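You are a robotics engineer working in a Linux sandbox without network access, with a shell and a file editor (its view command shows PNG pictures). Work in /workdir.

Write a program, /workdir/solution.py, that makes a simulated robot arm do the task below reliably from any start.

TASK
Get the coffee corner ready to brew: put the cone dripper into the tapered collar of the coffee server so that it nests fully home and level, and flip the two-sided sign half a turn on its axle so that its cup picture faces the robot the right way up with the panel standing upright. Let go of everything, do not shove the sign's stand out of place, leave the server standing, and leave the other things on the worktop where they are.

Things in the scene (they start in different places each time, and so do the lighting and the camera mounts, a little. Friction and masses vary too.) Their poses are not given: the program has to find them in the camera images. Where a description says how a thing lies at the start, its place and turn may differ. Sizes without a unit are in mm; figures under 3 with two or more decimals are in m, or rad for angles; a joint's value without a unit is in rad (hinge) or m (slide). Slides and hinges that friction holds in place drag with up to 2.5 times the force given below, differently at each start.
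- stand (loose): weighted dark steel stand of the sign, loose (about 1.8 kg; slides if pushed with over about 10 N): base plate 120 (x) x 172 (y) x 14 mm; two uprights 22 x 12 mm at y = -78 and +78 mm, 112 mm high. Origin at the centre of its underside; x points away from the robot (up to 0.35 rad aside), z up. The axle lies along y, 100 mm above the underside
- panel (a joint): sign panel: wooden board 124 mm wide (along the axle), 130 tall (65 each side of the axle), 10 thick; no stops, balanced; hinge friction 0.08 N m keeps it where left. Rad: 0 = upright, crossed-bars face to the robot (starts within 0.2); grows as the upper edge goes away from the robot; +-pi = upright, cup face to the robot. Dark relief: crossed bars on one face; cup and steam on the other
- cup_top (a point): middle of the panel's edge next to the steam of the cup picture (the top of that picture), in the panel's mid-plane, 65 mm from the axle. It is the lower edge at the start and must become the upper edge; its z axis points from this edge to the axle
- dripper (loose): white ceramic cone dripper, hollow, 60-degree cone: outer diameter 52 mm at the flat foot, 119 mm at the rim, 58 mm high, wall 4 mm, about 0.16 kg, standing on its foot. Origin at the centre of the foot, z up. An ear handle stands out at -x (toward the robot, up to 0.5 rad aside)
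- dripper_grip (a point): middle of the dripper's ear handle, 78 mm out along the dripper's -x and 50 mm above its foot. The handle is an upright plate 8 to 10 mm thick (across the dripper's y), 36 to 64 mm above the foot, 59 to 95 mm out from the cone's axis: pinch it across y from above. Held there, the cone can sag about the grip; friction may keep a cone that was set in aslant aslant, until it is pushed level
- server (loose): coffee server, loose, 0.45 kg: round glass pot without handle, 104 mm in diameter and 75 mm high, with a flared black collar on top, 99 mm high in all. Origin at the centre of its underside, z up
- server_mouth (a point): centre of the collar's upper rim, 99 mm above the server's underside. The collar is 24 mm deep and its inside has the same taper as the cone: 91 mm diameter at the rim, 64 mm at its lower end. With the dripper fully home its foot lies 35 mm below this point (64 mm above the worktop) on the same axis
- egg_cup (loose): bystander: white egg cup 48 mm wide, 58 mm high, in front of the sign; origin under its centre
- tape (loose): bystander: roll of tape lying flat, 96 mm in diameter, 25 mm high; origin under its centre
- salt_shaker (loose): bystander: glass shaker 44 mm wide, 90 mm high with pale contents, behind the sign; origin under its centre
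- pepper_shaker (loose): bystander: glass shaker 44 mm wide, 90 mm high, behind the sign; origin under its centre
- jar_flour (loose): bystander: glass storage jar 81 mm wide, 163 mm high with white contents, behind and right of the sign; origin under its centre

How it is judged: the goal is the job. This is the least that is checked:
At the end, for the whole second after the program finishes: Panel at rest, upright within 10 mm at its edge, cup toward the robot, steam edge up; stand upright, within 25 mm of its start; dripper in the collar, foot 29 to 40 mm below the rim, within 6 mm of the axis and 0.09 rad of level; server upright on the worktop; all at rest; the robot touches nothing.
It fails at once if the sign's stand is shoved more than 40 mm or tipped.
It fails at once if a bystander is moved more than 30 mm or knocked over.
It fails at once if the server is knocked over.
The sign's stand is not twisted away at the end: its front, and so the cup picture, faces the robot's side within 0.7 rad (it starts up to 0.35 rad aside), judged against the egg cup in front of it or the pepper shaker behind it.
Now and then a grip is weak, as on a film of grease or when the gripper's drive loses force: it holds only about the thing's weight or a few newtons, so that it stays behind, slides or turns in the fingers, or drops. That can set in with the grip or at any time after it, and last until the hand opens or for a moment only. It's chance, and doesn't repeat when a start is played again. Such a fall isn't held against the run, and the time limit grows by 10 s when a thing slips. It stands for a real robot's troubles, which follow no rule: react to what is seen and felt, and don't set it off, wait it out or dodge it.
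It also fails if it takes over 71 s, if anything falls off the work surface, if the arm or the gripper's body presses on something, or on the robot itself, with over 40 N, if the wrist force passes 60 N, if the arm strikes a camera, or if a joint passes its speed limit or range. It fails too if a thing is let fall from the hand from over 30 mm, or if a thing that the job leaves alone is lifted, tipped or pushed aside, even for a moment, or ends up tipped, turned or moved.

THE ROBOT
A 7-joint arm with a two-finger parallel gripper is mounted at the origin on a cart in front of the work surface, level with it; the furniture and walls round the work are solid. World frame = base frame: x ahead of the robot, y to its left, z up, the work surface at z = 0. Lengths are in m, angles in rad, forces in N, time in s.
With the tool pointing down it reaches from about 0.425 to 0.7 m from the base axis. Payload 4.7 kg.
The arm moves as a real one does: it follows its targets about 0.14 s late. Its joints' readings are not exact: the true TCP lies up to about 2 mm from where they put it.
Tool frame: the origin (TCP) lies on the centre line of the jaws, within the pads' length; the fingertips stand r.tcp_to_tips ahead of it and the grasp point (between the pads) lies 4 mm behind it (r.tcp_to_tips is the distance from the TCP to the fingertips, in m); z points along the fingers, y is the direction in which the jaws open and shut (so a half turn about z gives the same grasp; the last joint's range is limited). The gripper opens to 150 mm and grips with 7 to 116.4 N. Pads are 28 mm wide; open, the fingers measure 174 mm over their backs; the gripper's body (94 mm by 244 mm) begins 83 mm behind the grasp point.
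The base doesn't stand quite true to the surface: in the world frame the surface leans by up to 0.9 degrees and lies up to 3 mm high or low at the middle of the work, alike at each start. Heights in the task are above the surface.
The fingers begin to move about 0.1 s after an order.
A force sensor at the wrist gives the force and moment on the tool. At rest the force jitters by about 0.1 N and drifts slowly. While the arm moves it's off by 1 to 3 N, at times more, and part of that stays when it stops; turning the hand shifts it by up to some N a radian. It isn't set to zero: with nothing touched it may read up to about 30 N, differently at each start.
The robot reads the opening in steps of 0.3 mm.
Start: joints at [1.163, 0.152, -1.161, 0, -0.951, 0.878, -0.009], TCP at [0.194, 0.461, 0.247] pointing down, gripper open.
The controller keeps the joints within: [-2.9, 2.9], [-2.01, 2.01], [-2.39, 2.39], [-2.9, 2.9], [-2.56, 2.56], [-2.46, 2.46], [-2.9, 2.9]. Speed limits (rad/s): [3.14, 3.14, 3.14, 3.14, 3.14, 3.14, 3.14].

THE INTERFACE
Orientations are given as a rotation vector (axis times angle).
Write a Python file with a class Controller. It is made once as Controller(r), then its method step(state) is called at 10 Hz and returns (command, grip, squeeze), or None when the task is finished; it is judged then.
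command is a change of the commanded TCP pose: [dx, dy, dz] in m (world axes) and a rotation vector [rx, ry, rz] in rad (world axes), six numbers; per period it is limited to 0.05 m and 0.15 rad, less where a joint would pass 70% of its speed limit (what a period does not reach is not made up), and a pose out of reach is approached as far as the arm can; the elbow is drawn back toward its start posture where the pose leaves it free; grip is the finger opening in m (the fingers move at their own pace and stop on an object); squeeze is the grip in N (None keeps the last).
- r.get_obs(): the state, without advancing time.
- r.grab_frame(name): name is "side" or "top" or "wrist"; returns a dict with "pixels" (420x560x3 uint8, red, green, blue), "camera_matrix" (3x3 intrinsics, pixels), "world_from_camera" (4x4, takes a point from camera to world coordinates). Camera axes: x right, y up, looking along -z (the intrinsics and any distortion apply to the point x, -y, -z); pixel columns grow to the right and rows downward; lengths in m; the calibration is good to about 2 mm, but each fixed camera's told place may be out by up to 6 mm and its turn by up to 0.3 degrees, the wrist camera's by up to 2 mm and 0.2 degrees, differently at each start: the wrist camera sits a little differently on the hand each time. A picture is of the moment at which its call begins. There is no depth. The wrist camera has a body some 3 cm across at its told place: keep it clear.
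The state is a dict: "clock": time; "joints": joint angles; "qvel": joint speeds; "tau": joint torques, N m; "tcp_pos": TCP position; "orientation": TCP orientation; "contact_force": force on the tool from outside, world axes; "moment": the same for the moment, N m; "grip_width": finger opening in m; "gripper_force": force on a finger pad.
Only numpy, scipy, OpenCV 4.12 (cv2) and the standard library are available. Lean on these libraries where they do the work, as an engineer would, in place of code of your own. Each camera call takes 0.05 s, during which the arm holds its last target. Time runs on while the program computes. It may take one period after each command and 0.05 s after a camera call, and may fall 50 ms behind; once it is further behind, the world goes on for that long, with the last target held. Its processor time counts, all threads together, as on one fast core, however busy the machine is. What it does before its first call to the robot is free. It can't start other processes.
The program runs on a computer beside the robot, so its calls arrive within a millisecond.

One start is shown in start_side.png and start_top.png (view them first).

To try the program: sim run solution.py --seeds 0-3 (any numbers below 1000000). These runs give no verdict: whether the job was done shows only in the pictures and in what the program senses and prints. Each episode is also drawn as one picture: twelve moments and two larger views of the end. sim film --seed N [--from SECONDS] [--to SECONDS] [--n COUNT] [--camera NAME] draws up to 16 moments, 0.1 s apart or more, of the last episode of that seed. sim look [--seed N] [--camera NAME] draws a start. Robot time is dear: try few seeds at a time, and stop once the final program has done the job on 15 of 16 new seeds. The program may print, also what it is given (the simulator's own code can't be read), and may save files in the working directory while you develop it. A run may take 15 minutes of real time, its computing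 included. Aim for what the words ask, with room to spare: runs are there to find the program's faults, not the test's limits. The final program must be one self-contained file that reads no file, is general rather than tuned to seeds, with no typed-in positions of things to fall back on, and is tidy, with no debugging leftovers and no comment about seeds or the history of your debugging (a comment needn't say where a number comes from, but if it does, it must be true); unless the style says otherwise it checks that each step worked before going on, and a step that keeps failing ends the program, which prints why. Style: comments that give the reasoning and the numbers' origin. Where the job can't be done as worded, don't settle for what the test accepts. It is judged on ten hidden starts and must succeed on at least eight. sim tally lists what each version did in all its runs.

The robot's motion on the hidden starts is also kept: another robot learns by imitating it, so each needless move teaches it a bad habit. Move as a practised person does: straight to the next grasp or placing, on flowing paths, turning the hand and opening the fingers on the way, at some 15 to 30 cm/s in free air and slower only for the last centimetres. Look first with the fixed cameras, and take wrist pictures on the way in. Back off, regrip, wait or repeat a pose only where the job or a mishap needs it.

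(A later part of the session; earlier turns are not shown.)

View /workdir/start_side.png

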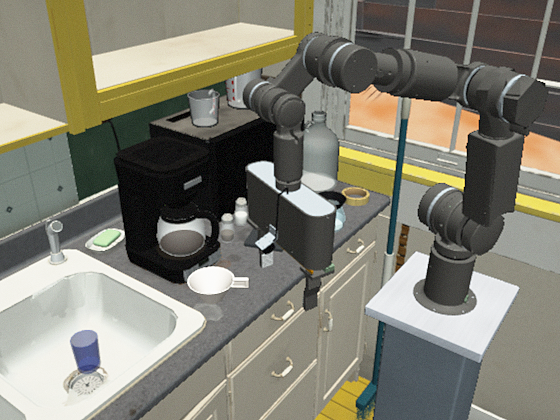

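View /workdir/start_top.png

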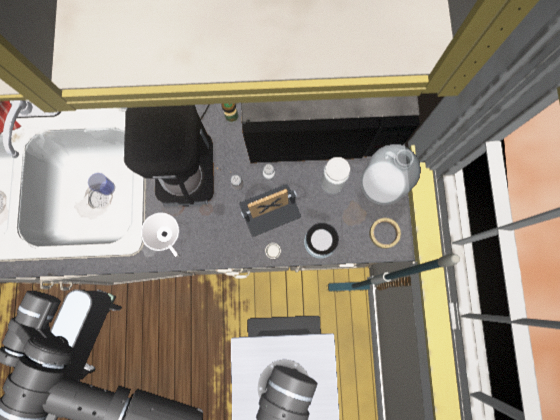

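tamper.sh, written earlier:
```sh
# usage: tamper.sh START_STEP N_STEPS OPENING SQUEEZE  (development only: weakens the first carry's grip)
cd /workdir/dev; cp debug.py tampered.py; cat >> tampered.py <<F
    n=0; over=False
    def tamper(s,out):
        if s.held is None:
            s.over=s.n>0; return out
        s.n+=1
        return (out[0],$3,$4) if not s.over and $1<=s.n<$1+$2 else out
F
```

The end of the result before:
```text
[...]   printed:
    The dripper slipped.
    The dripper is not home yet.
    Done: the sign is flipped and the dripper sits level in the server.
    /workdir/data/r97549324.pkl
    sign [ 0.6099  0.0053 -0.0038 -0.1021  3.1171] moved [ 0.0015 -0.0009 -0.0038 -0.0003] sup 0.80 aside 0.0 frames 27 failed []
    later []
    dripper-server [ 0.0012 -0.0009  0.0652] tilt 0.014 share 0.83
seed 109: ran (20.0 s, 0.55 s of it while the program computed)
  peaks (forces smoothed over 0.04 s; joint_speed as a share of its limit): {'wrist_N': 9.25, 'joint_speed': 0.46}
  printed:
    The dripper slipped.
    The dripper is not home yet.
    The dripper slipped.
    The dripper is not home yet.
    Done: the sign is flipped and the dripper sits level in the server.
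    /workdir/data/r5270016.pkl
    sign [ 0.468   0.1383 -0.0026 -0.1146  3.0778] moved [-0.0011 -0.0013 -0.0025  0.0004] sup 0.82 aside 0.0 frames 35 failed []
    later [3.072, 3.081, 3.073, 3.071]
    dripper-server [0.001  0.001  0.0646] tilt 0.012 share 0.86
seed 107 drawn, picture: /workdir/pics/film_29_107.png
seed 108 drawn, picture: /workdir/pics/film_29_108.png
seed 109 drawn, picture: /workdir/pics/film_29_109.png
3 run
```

```bash
cd /workdir; python3 dev/show.py data/r11435104.pkl l 9 14 | grep -E "carry|let_go" | head -8; python3 dev/show.py data/r97549324.pkl l 9 14| grep -E "carry|let_go" | head -8; python3 dev/show.py data/r5270016.pkl l 9 15| grep -E "carry|let_go" | head -22;  python3 dev/show.py data/r5270016.pkl fl 5.6 6.8; python3 dev/show.py data/r11435104.pkl fi 0 7
```

View /workdir/m.png

```text
9.53 [ 0.412  0.367  0.048 -0.021 -0.   ] [0.4146 0.3648 0.0456] [-0.4 -1.  -0.2] 0.0095 90 [77.8, 0.4, -47.8, -0.003] st_dripper/carry/move/
9.68 [ 0.412  0.367  0.046 -0.021 -0.   ] [0.4142 0.3652 0.0454] [-0.7 -1.  -1.1] 0.0098 16 [77.8, 0.4, -47.8, -0.003] st_dripper/carry/move/
9.78 [ 0.412  0.367  0.046 -0.021 -0.   ] [0.4134 0.3659 0.0454] [-0.7 -1.2 -1.4] 0.0098 7 [77.8, 0.4, -47.8, -0.003] st_dripper/carry/move/
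9.88 [ 0.412  0.367  0.046 -0.021 -0.   ] [0.4131 0.3663 0.0454] [-0.7 -1.1 -1.7] 0.0098 7  nest_dripper/let_go/
9.98 [ 0.412  0.367  0.046 -0.021 -0.   ] [0.4129 0.3665 0.0454] [-0.6 -1.  -1.3] 0.0098 7  nest_dripper/let_go/
10.78 [ 0.411  0.367  0.046 -0.021 -0.   ] [0.4108 0.3664 0.0426] [-0.7 -0.9 -0.9] 0.0095 90 [80.3, -0.0, -45.1, -0.003] st_dripper/carry/move/
10.93 [ 0.411  0.367  0.054 -0.021 -0.   ] [0.4108 0.3664 0.0427] [-0.3 -0.7 -0.6] 0.0095 90 [80.3, -0.0, -45.1, -0.003] st_dripper/carry/move/
11.03 [ 0.411  0.366  0.066 -0.021 -0.   ] [0.4107 0.3663 0.0426] [-0.5 -0.7 -0.1] 0.0095 90 [80.4, 0.0, -45.0, -0.003] st_dripper/carry/move/
9.80 [ 0.396  0.212  0.048 -0.279 -0.   ] [0.397  0.2101 0.045 ] [ 0.7 -2.6 -0.3] 0.0095 90 [79.4, 0.4, -47.1, -0.004] st_dripper/carry/move/
9.95 [ 0.396  0.212  0.046 -0.279 -0.   ] [0.3969 0.2101 0.045 ] [ 0.9 -2.3 -0.5] 0.0098 38 [79.4, 0.4, -47.1, -0.004] st_dripper/carry/move/
10.05 [ 0.396  0.212  0.045 -0.279 -0.   ] [0.3969 0.2101 0.0449] [ 1.3 -2.7 -1.2] 0.0098 7 [79.4, 0.4, -47.1, -0.004] st_dripper/carry/move/
10.15 [ 0.396  0.212  0.045 -0.279 -0.   ] [0.3969 0.2102 0.0449] [ 1.3 -2.7 -1. ] 0.0098 7  nest_dripper/let_go/
10.25 [ 0.396  0.212  0.045 -0.279 -0.   ] [0.3968 0.2103 0.0449] [ 1.2 -2.8 -1.1] 0.0098 7  nest_dripper/let_go/
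11.05 [ 0.396  0.211  0.046 -0.279 -0.   ] [0.3961 0.2109 0.0433] [ 0.7 -2.6 -0.6] 0.0095 90 [80.4, 0.2, -45.4, -0.002] st_dripper/carry/move/
11.20 [ 0.396  0.211  0.054 -0.279 -0.   ] [0.3961 0.2109 0.0433] [ 1.  -2.6 -0.4] 0.0095 90 [80.4, 0.2, -45.4, -0.002] st_dripper/carry/move/
11.30 [ 0.396  0.211  0.066 -0.279 -0.   ] [0.3961 0.2109 0.0433] [ 0.9 -2.7 -0.6] 0.0095 90 [80.4, 0.2, -45.4, -0.003] st_dripper/carry/move/
10.38 [ 0.399 -0.225  0.049  0.139 -0.   ] [ 0.3995 -0.2253  0.0461] [ 0.8 -0.1  0.8] 0.0095 90 [79.8, -1.4, -45.6, -0.003] st_dripper/carry/move/
10.53 [ 0.399 -0.225  0.047  0.139 -0.   ] [ 0.3994 -0.2253  0.046 ] [ 1.  -0.2  0.3] 0.0098 9 [79.8, -1.4, -45.6, -0.003] st_dripper/carry/move/
10.62 [ 0.399 -0.225  0.046  0.139 -0.   ] [ 0.3994 -0.2253  0.046 ] [1.  0.  0.4] 0.0098 7 [79.8, -1.4, -45.6, -0.003] st_dripper/carry/move/
10.72 [ 0.399 -0.225  0.046  0.139 -0.   ] [ 0.3994 -0.2253  0.046 ] [ 0.9 -0.1  0.2] 0.0098 7  nest_dripper/let_go/
10.82 [ 0.399 -0.225  0.046  0.139 -0.   ] [ 0.3994 -0.2253  0.046 ] [ 0.9 -0.1  0.2] 0.0098 7  nest_dripper/let_go/
11.62 [ 0.399 -0.227  0.049  0.139 -0.   ] [ 0.399  -0.2261  0.0449] [ 1.  0. -0.] 0.0095 90 [80.4, -1.7, -44.3, -0.005] st_dripper/carry/move/
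11.78 [ 0.399 -0.227  0.047  0.139 -0.   ] [ 0.3988 -0.2264  0.0449] [ 1.1 -0.   0. ] 0.0098 30 [80.4, -1.7, -44.3, -0.005] st_dripper/carry/move/
11.88 [ 0.399 -0.227  0.046  0.139 -0.   ] [ 0.3986 -0.2264  0.0449] [ 1.1  0.1 -0.1] 0.0098 7 [80.4, -1.7, -44.3, -0.005] st_dripper/carry/move/
11.97 [ 0.399 -0.227  0.046  0.139 -0.   ] [ 0.3985 -0.2265  0.0449] [ 1.2  0.1 -0. ] 0.0098 7  nest_dripper/let_go/
12.07 [ 0.399 -0.227  0.046  0.139 -0.   ] [ 0.3985 -0.2265  0.0449] [ 1.1 -0.   0.1] 0.0098 7  nest_dripper/let_go/
12.78 [ 0.399 -0.228  0.049  0.139 -0.   ] [ 0.3989 -0.2281  0.0457] [ 0.5 -0.1 -0.3] 0.0095 90 [80.0, -1.4, -45.2, -0.003] st_dripper/carry/move/
12.93 [ 0.399 -0.228  0.056  0.139 -0.   ] [ 0.3989 -0.228   0.0457] [ 0.9 -0.2 -0.8] 0.0095 90 [80.0, -1.4, -45.2, -0.003] st_dripper/carry/move/
13.03 [ 0.399 -0.228  0.069  0.139 -0.   ] [ 0.3984 -0.2277  0.0468] [ 0.7 -0.5 -2.1] 0.0095 90 [79.9, -1.3, -45.3, -0.004] st_dripper/carry/move/
13.18 [ 0.399 -0.228  0.081  0.139 -0.   ] [ 0.3977 -0.2273  0.0542] [ 1.1 -0.5 -2.6] 0.0095 90 [79.9, -1.3, -45.3, -0.004] st_dripper/carry/move/
13.28 [ 0.399 -0.228  0.11   0.139 -0.   ] [ 0.3973 -0.2271  0.0637] [ 0.4  0.4 -1.3] 0.0095 90 [79.9, -1.4, -45.3, -0.003] st_dripper/carry/move/
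13.43 [ 0.399 -0.227  0.134  0.139 -0.   ] [ 0.3998 -0.2285  0.0805] [ 1.1 -0.8 -5. ] 0.0095 90 [79.9, -1.4, -45.3, -0.003] st_dripper/carry/move/
13.53 [ 0.397 -0.224  0.155  0.138 -0.   ] [ 0.3981 -0.2276  0.1006] [-0.2 -1.  -2.5] 0.0095 90 [79.9, -1.4, -45.3, -0.003] st_dripper/carry/move/
13.62 [ 0.392 -0.213  0.175  0.134 -0.   ] [ 0.3988 -0.2279  0.125 ] [ 1.7  0.3 -1.4] 0.0095 90 [79.9, -1.4, -45.2, -0.002] st_dripper/carry/move/
13.78 [ 0.385 -0.199  0.186  0.128 -0.   ] [ 0.3975 -0.2272  0.1519] [ 0.3 -2.4 -2. ] 0.0095 90 [79.9, -1.4, -45.2, -0.002] st_dripper/carry/move/
13.88 [ 0.377 -0.178  0.197  0.12  -0.   ] [ 0.3942 -0.2191  0.167 ] [ 0.8 -2.1 -0.4] 0.0095 90 [79.9, -1.4, -45.2, -0.002] st_dripper/carry/move/
13.97 [ 0.365 -0.142  0.211  0.107 -0.   ] [ 0.3886 -0.2056  0.1814] [ 1.1 -0.6 -2.2] 0.0095 90 [79.9, -1.4, -45.3, -0.002] st_dripper/carry/move/
14.12 [ 0.358 -0.117  0.218  0.098 -0.001] [ 0.3813 -0.1807  0.2008] [ 1.5  0.2 -1.5] 0.0095 90 [79.9, -1.4, -45.3, -0.002] st_dripper/carry/move/
6.42 Sign True 0.82 93 [ 0.468   0.1383 -0.0026 -0.1146  3.0778]
5.62 [ 0.447  0.141  0.046 -0.114  0.547] [0.4333 0.1423 0.0574] [-0.9  0.5  4.4] 0.0003 2  _sign/push_round/move/
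5.72 [ 0.449  0.14   0.044 -0.114  0.55 ] [0.4379 0.1417 0.0516] [-1.9 -0.3  3.3] 0.0003 2  _sign/push_round/move/
5.83 [ 0.449  0.14   0.044 -0.114  0.55 ] [0.4413 0.1415 0.0477] [-2.5 -0.8  3. ] 0.0003 2  _sign/push_round/move/
5.92 [ 0.449  0.14   0.044 -0.114  0.55 ] [0.4436 0.1415 0.0453] [-2.1  0.2  2.9] 0.0003 2  p_sign/true_up/settle/
6.03 [ 0.449  0.14   0.044 -0.114  0.55 ] [0.4447 0.1414 0.0444] [-2.5 -0.2  2.9] 0.0003 2  p_sign/true_up/settle/
6.12 [ 0.449  0.14   0.044 -0.114  0.55 ] [0.4449 0.1415 0.0441] [-2.4 -0.4  3. ] 0.0003 2  p_sign/true_up/settle/
6.22 [ 0.449  0.14   0.044 -0.114  0.55 ] [0.445  0.1415 0.044 ] [-2.7 -0.3  3. ] 0.0003 2  p_sign/true_up/settle/
6.33 [ 0.449  0.14   0.044 -0.114  0.55 ] [0.445  0.1415 0.044 ] [-2.7 -0.3  3.1] 0.0003 2  p_sign/true_up/settle/
6.42 [ 0.448  0.14   0.046 -0.114  0.55 ] [0.445  0.1415 0.044 ] [-2.7 -0.6  3.1] 0.0003 2  st_dripper/grasp/move/
6.58 [ 0.444  0.141  0.053 -0.114  0.55 ] [0.445  0.1415 0.044 ] [-2.6 -0.5  3.1] 0.0003 2  st_dripper/grasp/move/
6.67 [ 0.437  0.142  0.065 -0.114  0.55 ] [0.4449 0.1415 0.0446] [-0.   0.  -2.4] 0.0003 0  st_dripper/grasp/move/
6.78 [ 0.427  0.143  0.081 -0.114  0.55 ] [0.4438 0.1404 0.0504] [ 2.1  0.9 -0.3] 0.0003 0  st_dripper/grasp/move/
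0.05 Sign True 0.86 142 [ 0.4691  0.1002  0.      0.167  -0.0069]
0.05 Dripper True 0.84 129 [ 0.4906  0.3573  0.     -0.0281 -0.      0.0002]
0.05 Server True 1.00 108 [ 0.4823 -0.1241 -0.    ]
0.38 Dripper True 0.71 85 [ 0.4899  0.3674 -0.     -0.0199  0.0022 -0.0032]
1.13 Dripper True 0.86 113 [ 0.4901  0.3667 -0.     -0.0139  0.0043 -0.0043]
1.58 Sign True 0.76 75 [ 0.4713  0.108  -0.      0.1657 -0.0058]
1.73 Sign True 0.79 98 [ 0.4712  0.1079 -0.      0.1656 -0.006 ]
2.08 Sign True 0.70 127 [ 0.4726  0.1082 -0.      0.1745  0.009 ]
5.13 Sign True 0.80 82 [ 0.4641  0.105  -0.0029  0.176   2.4687]
6.08 Sign True 0.82 92 [ 0.464   0.1048 -0.0036  0.1767  3.1519]
```

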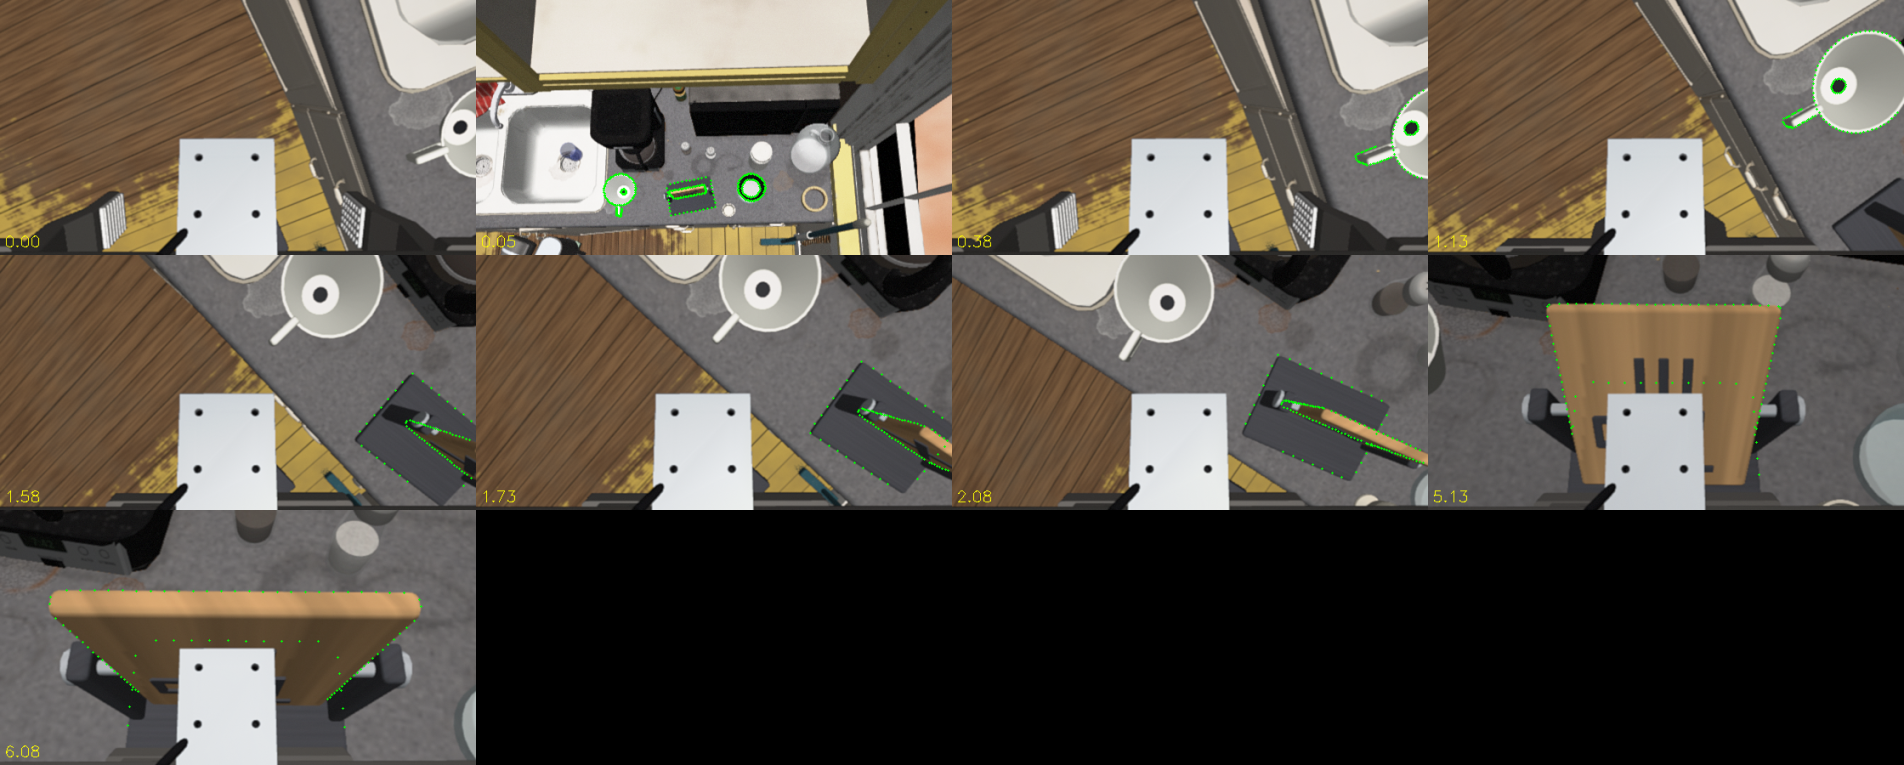

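```bash
cd /workdir; python3 dev/show.py data/r11435104.pkl l 2.9 5.2; sed -i 's/s.over=s.n>0; return out/s.over=s.over or s.n>=$1; s.n=0; return out/' dev/tamper.sh; sh dev/tamper.sh 12 999 0.0102 7; sim run dev/tampered.py --seeds 107-109
```

```text
2.93 [0.495 0.117 0.214 0.185 0.475] [0.4737 0.1278 0.2225] [-0.3 -1.7 -0.3] 0.0003 0  ach_behind_panel/move/
3.03 [0.499 0.114 0.202 0.178 0.486] [0.4816 0.1191 0.2189] [-0.5 -0.9 -0.6] 0.0003 0  ach_behind_panel/move/
3.13 [0.504 0.114 0.185 0.175 0.49 ] [0.4878 0.1135 0.2127] [-0.7 -1.7 -0.1] 0.0003 0  ach_behind_panel/move/
3.23 [0.506 0.114 0.174 0.175 0.491] [0.493  0.1103 0.2026] [-0.3 -1.  -1.2] 0.0003 0  ach_behind_panel/move/
3.33 [0.508 0.114 0.166 0.174 0.491] [0.4977 0.1092 0.1909] [ 0.1 -0.6 -1. ] 0.0003 0  ach_behind_panel/move/
3.43 [0.509 0.115 0.161 0.174 0.491] [0.5021 0.1101 0.1785] [-0.4 -1.  -3. ] 0.0003 0  ach_behind_panel/move/
3.53 [0.509 0.115 0.16  0.174 0.491] [0.5053 0.1107 0.169 ] [-0.3 -0.7 -2.2] 0.0003 0  ach_behind_panel/move/
3.63 [0.506 0.114 0.161 0.174 0.491] [0.5073 0.1112 0.163 ] [-0.1 -1.3 -2.2] 0.0003 0  _sign/push_round/move/
3.73 [0.498 0.113 0.162 0.174 0.491] [0.5081 0.1122 0.1605] [ 0.  -0.8 -1.2] 0.0003 0  _sign/push_round/move/
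3.83 [0.486 0.11  0.163 0.174 0.491] [0.5064 0.1129 0.1586] [ 0.1 -0.7 -2.3] 0.0003 0  _sign/push_round/move/
3.93 [0.473 0.108 0.161 0.174 0.491] [0.5017 0.1126 0.1605] [ 1.1 -1.  -0.5] 0.0003 0  _sign/push_round/move/
4.03 [0.461 0.106 0.157 0.174 0.491] [0.4908 0.1109 0.1615] [-1.6 -0.8 -2. ] 0.0003 1  _sign/push_round/move/
4.13 [0.448 0.104 0.154 0.174 0.491] [0.481  0.1094 0.1622] [ 3.   0.  -0.7] 0.0003 1  _sign/push_round/move/
4.23 [0.437 0.102 0.148 0.174 0.491] [0.4688 0.1073 0.16  ] [ 3.4  0.9 -1.5] 0.0003 1  _sign/push_round/move/
4.33 [0.428 0.1   0.14  0.174 0.491] [0.4564 0.1052 0.1567] [ 3.4  0.1 -2.6] 0.0003 2  _sign/push_round/move/
4.43 [0.421 0.099 0.129 0.174 0.491] [0.4463 0.1035 0.1533] [ 1.5 -0.4  3. ] 0.0003 2  _sign/push_round/move/
4.53 [0.416 0.098 0.117 0.174 0.491] [0.4366 0.1018 0.1457] [ 3.4 -1.1 -0.7] 0.0003 2  _sign/push_round/move/
4.63 [0.415 0.098 0.104 0.174 0.491] [0.4289 0.1005 0.1359] [ 3.5 -1.6  1.2] 0.0003 2  _sign/push_round/move/
4.73 [0.417 0.098 0.091 0.174 0.491] [0.423  0.0994 0.124 ] [ 3.6 -1.2  1.1] 0.0003 2  _sign/push_round/move/
4.83 [0.421 0.099 0.079 0.174 0.493] [0.4197 0.0988 0.1111] [ 2.3 -0.4  1.6] 0.0003 2  _sign/push_round/move/
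4.93 [0.427 0.1   0.069 0.174 0.507] [0.4203 0.0988 0.0997] [ 0.9 -1.3  3.3] 0.0003 2  _sign/push_round/move/
5.03 [0.435 0.101 0.061 0.174 0.523] [0.4234 0.0995 0.0882] [ 0.8 -2.1  3.1] 0.0003 2  _sign/push_round/move/
5.13 [0.441 0.102 0.051 0.175 0.538] [0.4288 0.1004 0.0781] [-1.8 -2.9  7.3] 0.0003 4  _sign/push_round/move/
seed 107: ran (53.47 s, 7.97 s of it while the program computed)
  peaks (forces smoothed over 0.04 s; joint_speed as a share of its limit): {'wrist_N': 11.95, 'joint_speed': 0.39}
  printed:
    The dripper slipped.
    The dripper is not home yet.
    The dripper is not home yet.
    The dripper is not home yet.
    The dripper is not home yet.
    The dripper is not home yet.
    Stopped: the dripper keeps ending up elsewhere than level in the server.
    /workdir/data/r77418776.pkl
    sign [ 0.4639  0.1048 -0.0036  0.1768  3.1512] moved [-0.0087 -0.0033 -0.0035  0.0024] sup 0.82 aside 0.0 frames 56 failed [(11.2, 'Dripper', 0.11), (11.2, 'Dripper', 0.54), (17.3, 'Dripper', 0.08), (17.3, 'Dripper', 0.09), (21.0, 'Dripper', 0.53), (21.0, 'Dripper', 0.48), (22.6, 'Dripper', 0.27), (22.8, 'Dripper', 0.25), (22.9, 'Dripper', 0.21), (23.1, 'Dripper', 0.24), (23.2, 'Dripper', 0.25), (23.4, 'Dripper', 0.45), (23.5, 'Dripper', 0.36), (23.7, 'Dripper', 0.33), (27.6, 'Dripper', 0.39), (27.6, 'Dripper', 0.37), (32.0, 'Dripper', 0.42), (32.0, 'Dripper', 0.5), (33.2, 'Dripper', 0.27), (33.4, 'Dripper', 0.28), (33.5, 'Dripper', 0.28), (33.7, 'Dripper', 0.19), (33.8, 'Dripper', 0.26), (34.6, 'Dripper', 0.0), (34.7, 'Dripper', 0.26), (38.0, 'Dripper', 0.5), (38.0, 'Dripper', 0.53), (39.3, 'Dripper', 0.15), (39.5, 'Dripper', 0.2), (39.6, 'Dripper', 0.14), (39.8, 'Dripper', 0.22), (39.9, 'Dripper', 0.28), (40.7, 'Dripper', 0.3), (40.8, 'Dripper', 0.31), (44.1, 'Dripper', 0.49), (44.1, 'Dripper', 0.44), (45.7, 'Dripper', 0.13), (45.9, 'Dripper', 0.14), (46.0, 'Dripper', 0.15), (46.2, 'Dripper', 0.14), (46.3, 'Dripper', 0.13), (46.5, 'Dripper', 0.0), (47.2, 'Dripper',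 0.2), (50.5, 'Dripper', 0.5), (50.5, 'Dripper', 0.55)]
    later [3.149, 3.145, 3.152, 3.165]
    dripper-server [-0.206  0.381  0.06 ] tilt 3.140 share 0.00
seed 108: ran (60.32 s, 8.52 s of it while the program computed)
  peaks (forces smoothed over 0.04 s; joint_speed as a share of its limit): {'wrist_N': 7.49, 'joint_speed': 0.49}
  printed:
    The dripper slipped.
    The dripper is not home yet.
    The dripper is not home yet.
    The dripper is not home yet.
    The dripper is not home yet.
    The dripper is not home yet.
    Stopped: the dripper keeps ending up elsewhere than level in the server.
    /workdir/data/r1933213.pkl
    sign [ 0.6099  0.0053 -0.0038 -0.1027  3.1176] moved [ 0.0016 -0.0009 -0.0038 -0.0009] sup 0.80 aside 0.0 frames 52 failed [(11.4, 'Dripper', 0.31), (11.4, 'Dripper', 0.29), (17.2, 'Dripper', 0.22), (17.2, 'Dripper', 0.08), (19.9, 'Dripper', 0.47), (19.9, 'Dripper', 0.46), (25.9, 'Dripper', 0.0), (27.5, 'Dripper', 0.07), (27.5, 'Dripper', 0.1), (33.4, 'Dripper', 0.4), (35.0, 'Dripper', 0.52), (35.1, 'Dripper', 0.54), (35.3, 'Dripper', 0.51), (35.4, 'Dripper', 0.54), (35.6, 'Dripper', 0.51), (35.7, 'Dripper', 0.54), (35.9, 'Dripper', 0.45), (36.0, 'Dripper', 0.44), (39.7, 'Dripper', 0.46), (39.7, 'Dripper', 0.44), (41.4, 'Dripper', 0.32), (41.6, 'Dripper', 0.34), (41.7, 'Dripper', 0.34), (41.9, 'Dripper', 0.31), (42.0, 'Dripper', 0.32), (42.2, 'Dripper', 0.33), (44.4, 'Dripper', 0.0), (44.4, 'Dripper', 0.05), (46.6, 'Dripper', 0.43), (46.6, 'Dripper', 0.5), (46.6, 'Dripper', 0.34), (47.8, 'Dripper', 0.23), (48.0, 'Dripper', 0.27), (48.1, 'Dripper', 0.3), (48.3, 'Dripper', 0.27), (48.4, 'Dripper', 0.25), (48.6, 'Dripper', 0.31), (48.7, 'Dripper', 0.3), (48.9, 'Dripper', 0.0), (52.8, 'Dripper', 0.32), (52.8, 'Dripper', 0.28), (57.2, 'Dripper', 0.5), (57.2, 'Dripper', 0.34)]
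    later []
    dripper-server [-0.2228  0.4415  0.06  ] tilt 3.140 share 0.00
seed 109: ran (43.23 s, 8.98 s of it while the program computed)
  peaks (forces smoothed over 0.04 s; joint_speed as a share of its limit): {'wrist_N': 9.34, 'joint_speed': 0.33}
  printed:
    The dripper slipped.
    The dripper is not home yet.
    The dripper is not home yet.
    The dripper is not home yet.
    The dripper is not home yet.
    Stopped: the dripper has fallen and the top camera does not find it.
    /workdir/data/r45057144.pkl
    sign [ 0.468   0.1383 -0.0025 -0.1145  3.0785] moved [-0.0011 -0.0013 -0.0025 -0.0001] sup 0.82 aside 0.0 frames 27 failed [(11.9, 'Dripper', 0.16), (16.3, 'Dripper', 0.02), (16.3, 'Dripper', 0.03), (18.4, 'Dripper', 0.5), (18.4, 'Dripper', 0.5), (18.4, 'Dripper', 0.48), (18.4, 'Dripper', 0.43), (24.0, 'Dripper', 0.42), (24.0, 'Dripper', 0.43), (24.0, 'Dripper', 0.4), (29.4, 'Dripper', 0.39), (29.4, 'Dripper', 0.42), (34.7, 'Dripper', 0.37), (34.7, 'Dripper', 0.47), (34.7, 'Dripper', 0.53), (34.7, 'Dripper', 0.43), (40.2, 'Dripper', 0.41), (40.2, 'Dripper', 0.46), (40.2, 'Dripper', 0.54), (40.2, 'Dripper', 0.55), (40.2, 'Dripper', 0.46)]
    later [3.072, 3.08]
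seed 107 drawn, picture: /workdir/pics/film_32_107.png
seed 108 drawn, picture: /workdir/pics/film_32_108.png
seed 109 drawn, picture: /workdir/pics/film_32_109.png
3 run
```

```bash
cd /workdir; python3 dev/show.py data/r77418776.pkl l 10.7 17.5 | awk 'NR%4==1'; python3 -c "
import pickle,cv2,numpy as np
rows=[]
for f in('r77418776','r1933213','r45057144'):
    L=pickle.load(open(f'data/{f}.pkl','rb'));T=[cv2.resize(x['pixels'][130:340,110:430,::-1],None,fx=2,fy=2,interpolation=2) for n,t,x in L['frames'] if n=='top'];rows.append(np.hstack(T[:3]))
    print([(round(t),round(float(s),2),p.round(2).tolist()) for t,i,n,ok,s,p in L['fits'][3:] if L['frames'][i][0]=='top' and ok])
cv2.imwrite('m.png',np.vstack(rows))"; sim film --seed 108 --from 11 --to 17.5 --n 12 --camera side;  cp $(ls -t pics/part_*_108.png | head -1) m2.png
```

View /workdir/m.png

View /workdir/m2.png

```text
10.71 [ 0.411  0.311  0.203 -0.009  0.003] [0.4081 0.3602 0.1685] [-1.4 -0.4 -1.9] 0.0095 92 [77.7, 0.6, -48.8, 0.001] st_dripper/carry/move/
11.21 [0.409 0.208 0.235 0.011 0.053] [0.4155 0.2508 0.2291] [ 2.9  2.3 -2.3] 0.0102 0 [70.4, 0.4, -57.6, 0.123] set_down_hanging/move/
11.73 [ 0.411  0.216  0.288 -0.069  0.043] [0.4069 0.2116 0.2515] [-1.8 -0.6 -1. ] 0.0102 0 [70.4, 0.4, -57.6, 0.123] set_down_hanging/move/
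12.13 [ 0.414  0.234  0.339 -0.247  0.026] [0.4114 0.2219 0.3115] [-2.8 -0.4 -0.9] 0.0102 0 [70.4, 0.4, -57.6, 0.123] set_down_hanging/move/
12.53 [ 0.418  0.256  0.36  -0.468  0.012] [0.4144 0.2385 0.3502] [-1.4 -1.8 -0.2] 0.0102 0 [70.4, 0.4, -57.6, 0.123] set_down_hanging/move/
12.93 [ 0.423  0.279  0.36  -0.7    0.004] [0.4188 0.261  0.3607] [-2.4 -1.1 -0.6] 0.0102 0 [70.4, 0.4, -57.6, 0.123] set_down_hanging/move/
13.33 [ 0.427  0.301  0.342 -0.924  0.001] [0.4231 0.2836 0.3553] [-2.   0.  -0.3] 0.0102 0 [70.4, 0.4, -57.6, 0.123] set_down_hanging/move/
13.73 [ 0.431  0.319  0.293 -1.106  0.   ] [0.4284 0.3052 0.329 ] [-2.5  0.1 -1.1] 0.0102 0 [70.4, 0.4, -57.6, 0.123] set_down_hanging/move/
14.13 [ 0.432  0.328  0.222 -1.198  0.   ] [0.4321 0.321  0.2706] [-1.6 -0.2 -0.2] 0.0102 0 [70.4, 0.4, -57.6, 0.123] set_down_hanging/move/
14.53 [ 0.432  0.328  0.143 -1.2    0.   ] [0.4334 0.3254 0.1922] [-0.9  1.2 -0.9] 0.0102 0 [70.4, 0.4, -57.6, 0.123] set_down_hanging/move/
14.93 [ 0.432  0.328  0.113 -1.2    0.   ] [0.4337 0.3264 0.1276] [-2.   0.9 -2.1] 0.0102 0 [70.4, 0.4, -57.6, 0.123] set_down_hanging/move/
15.33 [ 0.423  0.352  0.111 -1.2    0.   ] [0.4299 0.3327 0.111 ] [-2.9  1.2 -1. ] 0.0102 0 [70.4, 0.4, -57.6, 0.123] set_down_hanging/move/
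15.73 [ 0.412  0.381  0.102 -1.2    0.   ] [0.418  0.3641 0.1071] [-2.1  0.6 -0.9] 0.0102 0 [70.4, 0.4, -57.6, 0.123] set_down_hanging/move/
16.13 [ 0.402  0.406  0.085 -1.2    0.   ] [0.4067 0.3905 0.0954] [-2.8  0.  -0.1] 0.0102 0 [70.4, 0.4, -57.6, 0.123] set_down_hanging/move/
16.53 [ 0.394  0.426  0.062 -1.2    0.   ] [0.3988 0.4146 0.0756] [-1.5  0.4 -0.1] 0.0102 0 [70.4, 0.4, -57.6, 0.123] set_down_hanging/move/
16.93 [ 0.391  0.434  0.047 -1.2    0.   ] [0.3953 0.4325 0.0567] [-1.3  0.1 -0.2] 0.0102 0 [70.4, 0.4, -57.6, 0.123] set_down_hanging/move/
17.33 [ 0.391  0.435  0.049 -1.2    0.   ] [0.3915 0.4346 0.0461] [-2.   0.4 -0.8] 0.0237 0  per/find_dripper/move/
[(21, 0.67, [0.28, 0.26, 0.06, 0.96, -0.0, 3.14]), (21, 0.57, [0.23, 0.26, 0.02, 1.7, -0.4, 0.99]), (21, 0.65, [0.32, 0.27, 0.02, 1.68, -0.4, -0.99]), (32, 0.61, [0.28, 0.26, 0.06, 0.96, 0.0, 3.14]), (32, 0.57, [0.23, 0.26, 0.02, 1.69, -0.4, 0.99]), (32, 0.7, [0.31, 0.27, 0.02, 1.8, -0.4, -0.99]), (38, 0.6, [0.28, 0.26, 0.06, 0.95, 0.0, 3.14]), (38, 0.58, [0.23, 0.26, 0.02, 1.7, -0.4, 0.99]), (38, 0.69, [0.31, 0.27, 0.02, 1.8, -0.4, -0.99]), (44, 0.64, [0.28, 0.26, 0.06, 0.95, 0.0, 3.14]), (44, 0.61, [0.23, 0.26, 0.02, 1.7, -0.4, 0.99]), (44, 0.68, [0.31, 0.27, 0.02, 1.81, -0.4, -0.99]), (50, 0.6, [0.28, 0.26, 0.06, 0.96, -0.0, 3.14]), (50, 0.7, [0.31, 0.28, 0.02, 1.81, -0.4, -0.99]), (50, 0.56, [0.46, -0.09, 0.06, -0.76, -0.0, -0.0])]
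[(20, 0.72, [0.26, 0.09, 0.06, 0.12, -0.0, 3.14]), (20, 0.64, [0.33, 0.12, 0.02, -1.08, -0.4, 1.0]), (20, 0.57, [0.31, 0.06, 0.02, 0.79, -0.4, -0.99]), (33, 0.56, [0.37, 0.06, -0.0, -1.23, -0.0, -0.0]), (33, 0.64, [0.35, 0.05, 0.06, 0.38, 0.0, 3.15]), (33, 0.69, [0.35, 0.11, 0.02, 0.95, -0.41, 0.99]), (33, 0.69, [0.41, 0.1, 0.02, 1.79, -0.41, -1.0]), (40, 0.66, [0.25, 0.26, 0.06, 3.0, -0.0, 3.14]), (40, 0.67, [0.23, 0.27, 0.02, 1.2, -0.4, 0.99]), (40, 0.61, [0.31, 0.27, 0.02, 1.92, -0.4, -0.99]), (47, 0.58, [0.28, 0.26, 0.06, 0.97, -0.0, 3.14]), (47, 0.59, [0.24, 0.22, 0.02, 2.51, -0.41, 0.99]), (57, 0.64, [0.28, 0.26, 0.06, 0.96, -0.0, 3.14]), (57, 0.56, [0.24, 0.29, 0.02, 1.07, -0.41, 0.99]), (57, 0.59, [0.33, 0.26, 0.02, 1.55, -0.4, -1.0])]
[(18, 0.56, [0.32, -0.1, 0.02, 0.9, -0.4, -0.99]), (24, 0.55, [0.31, -0.1, 0.02, -1.86, -0.41, 0.99]), (24, 0.55, [0.31, -0.09, 0.02, 0.9, -0.4, -0.99]), (29, 0.55, [0.3, -0.07, 0.06, -0.4, 0.0, 3.14]), (29, 0.58, [0.31, -0.1, 0.02, -1.86, -0.41, 0.99]), (29, 0.56, [0.31, -0.1, 0.02, 0.9, -0.4, -0.99]), (35, 0.55, [0.31, -0.1, 0.02, -1.85, -0.41, 0.99])]
picture: /workdir/pics/part_3_108.png
```

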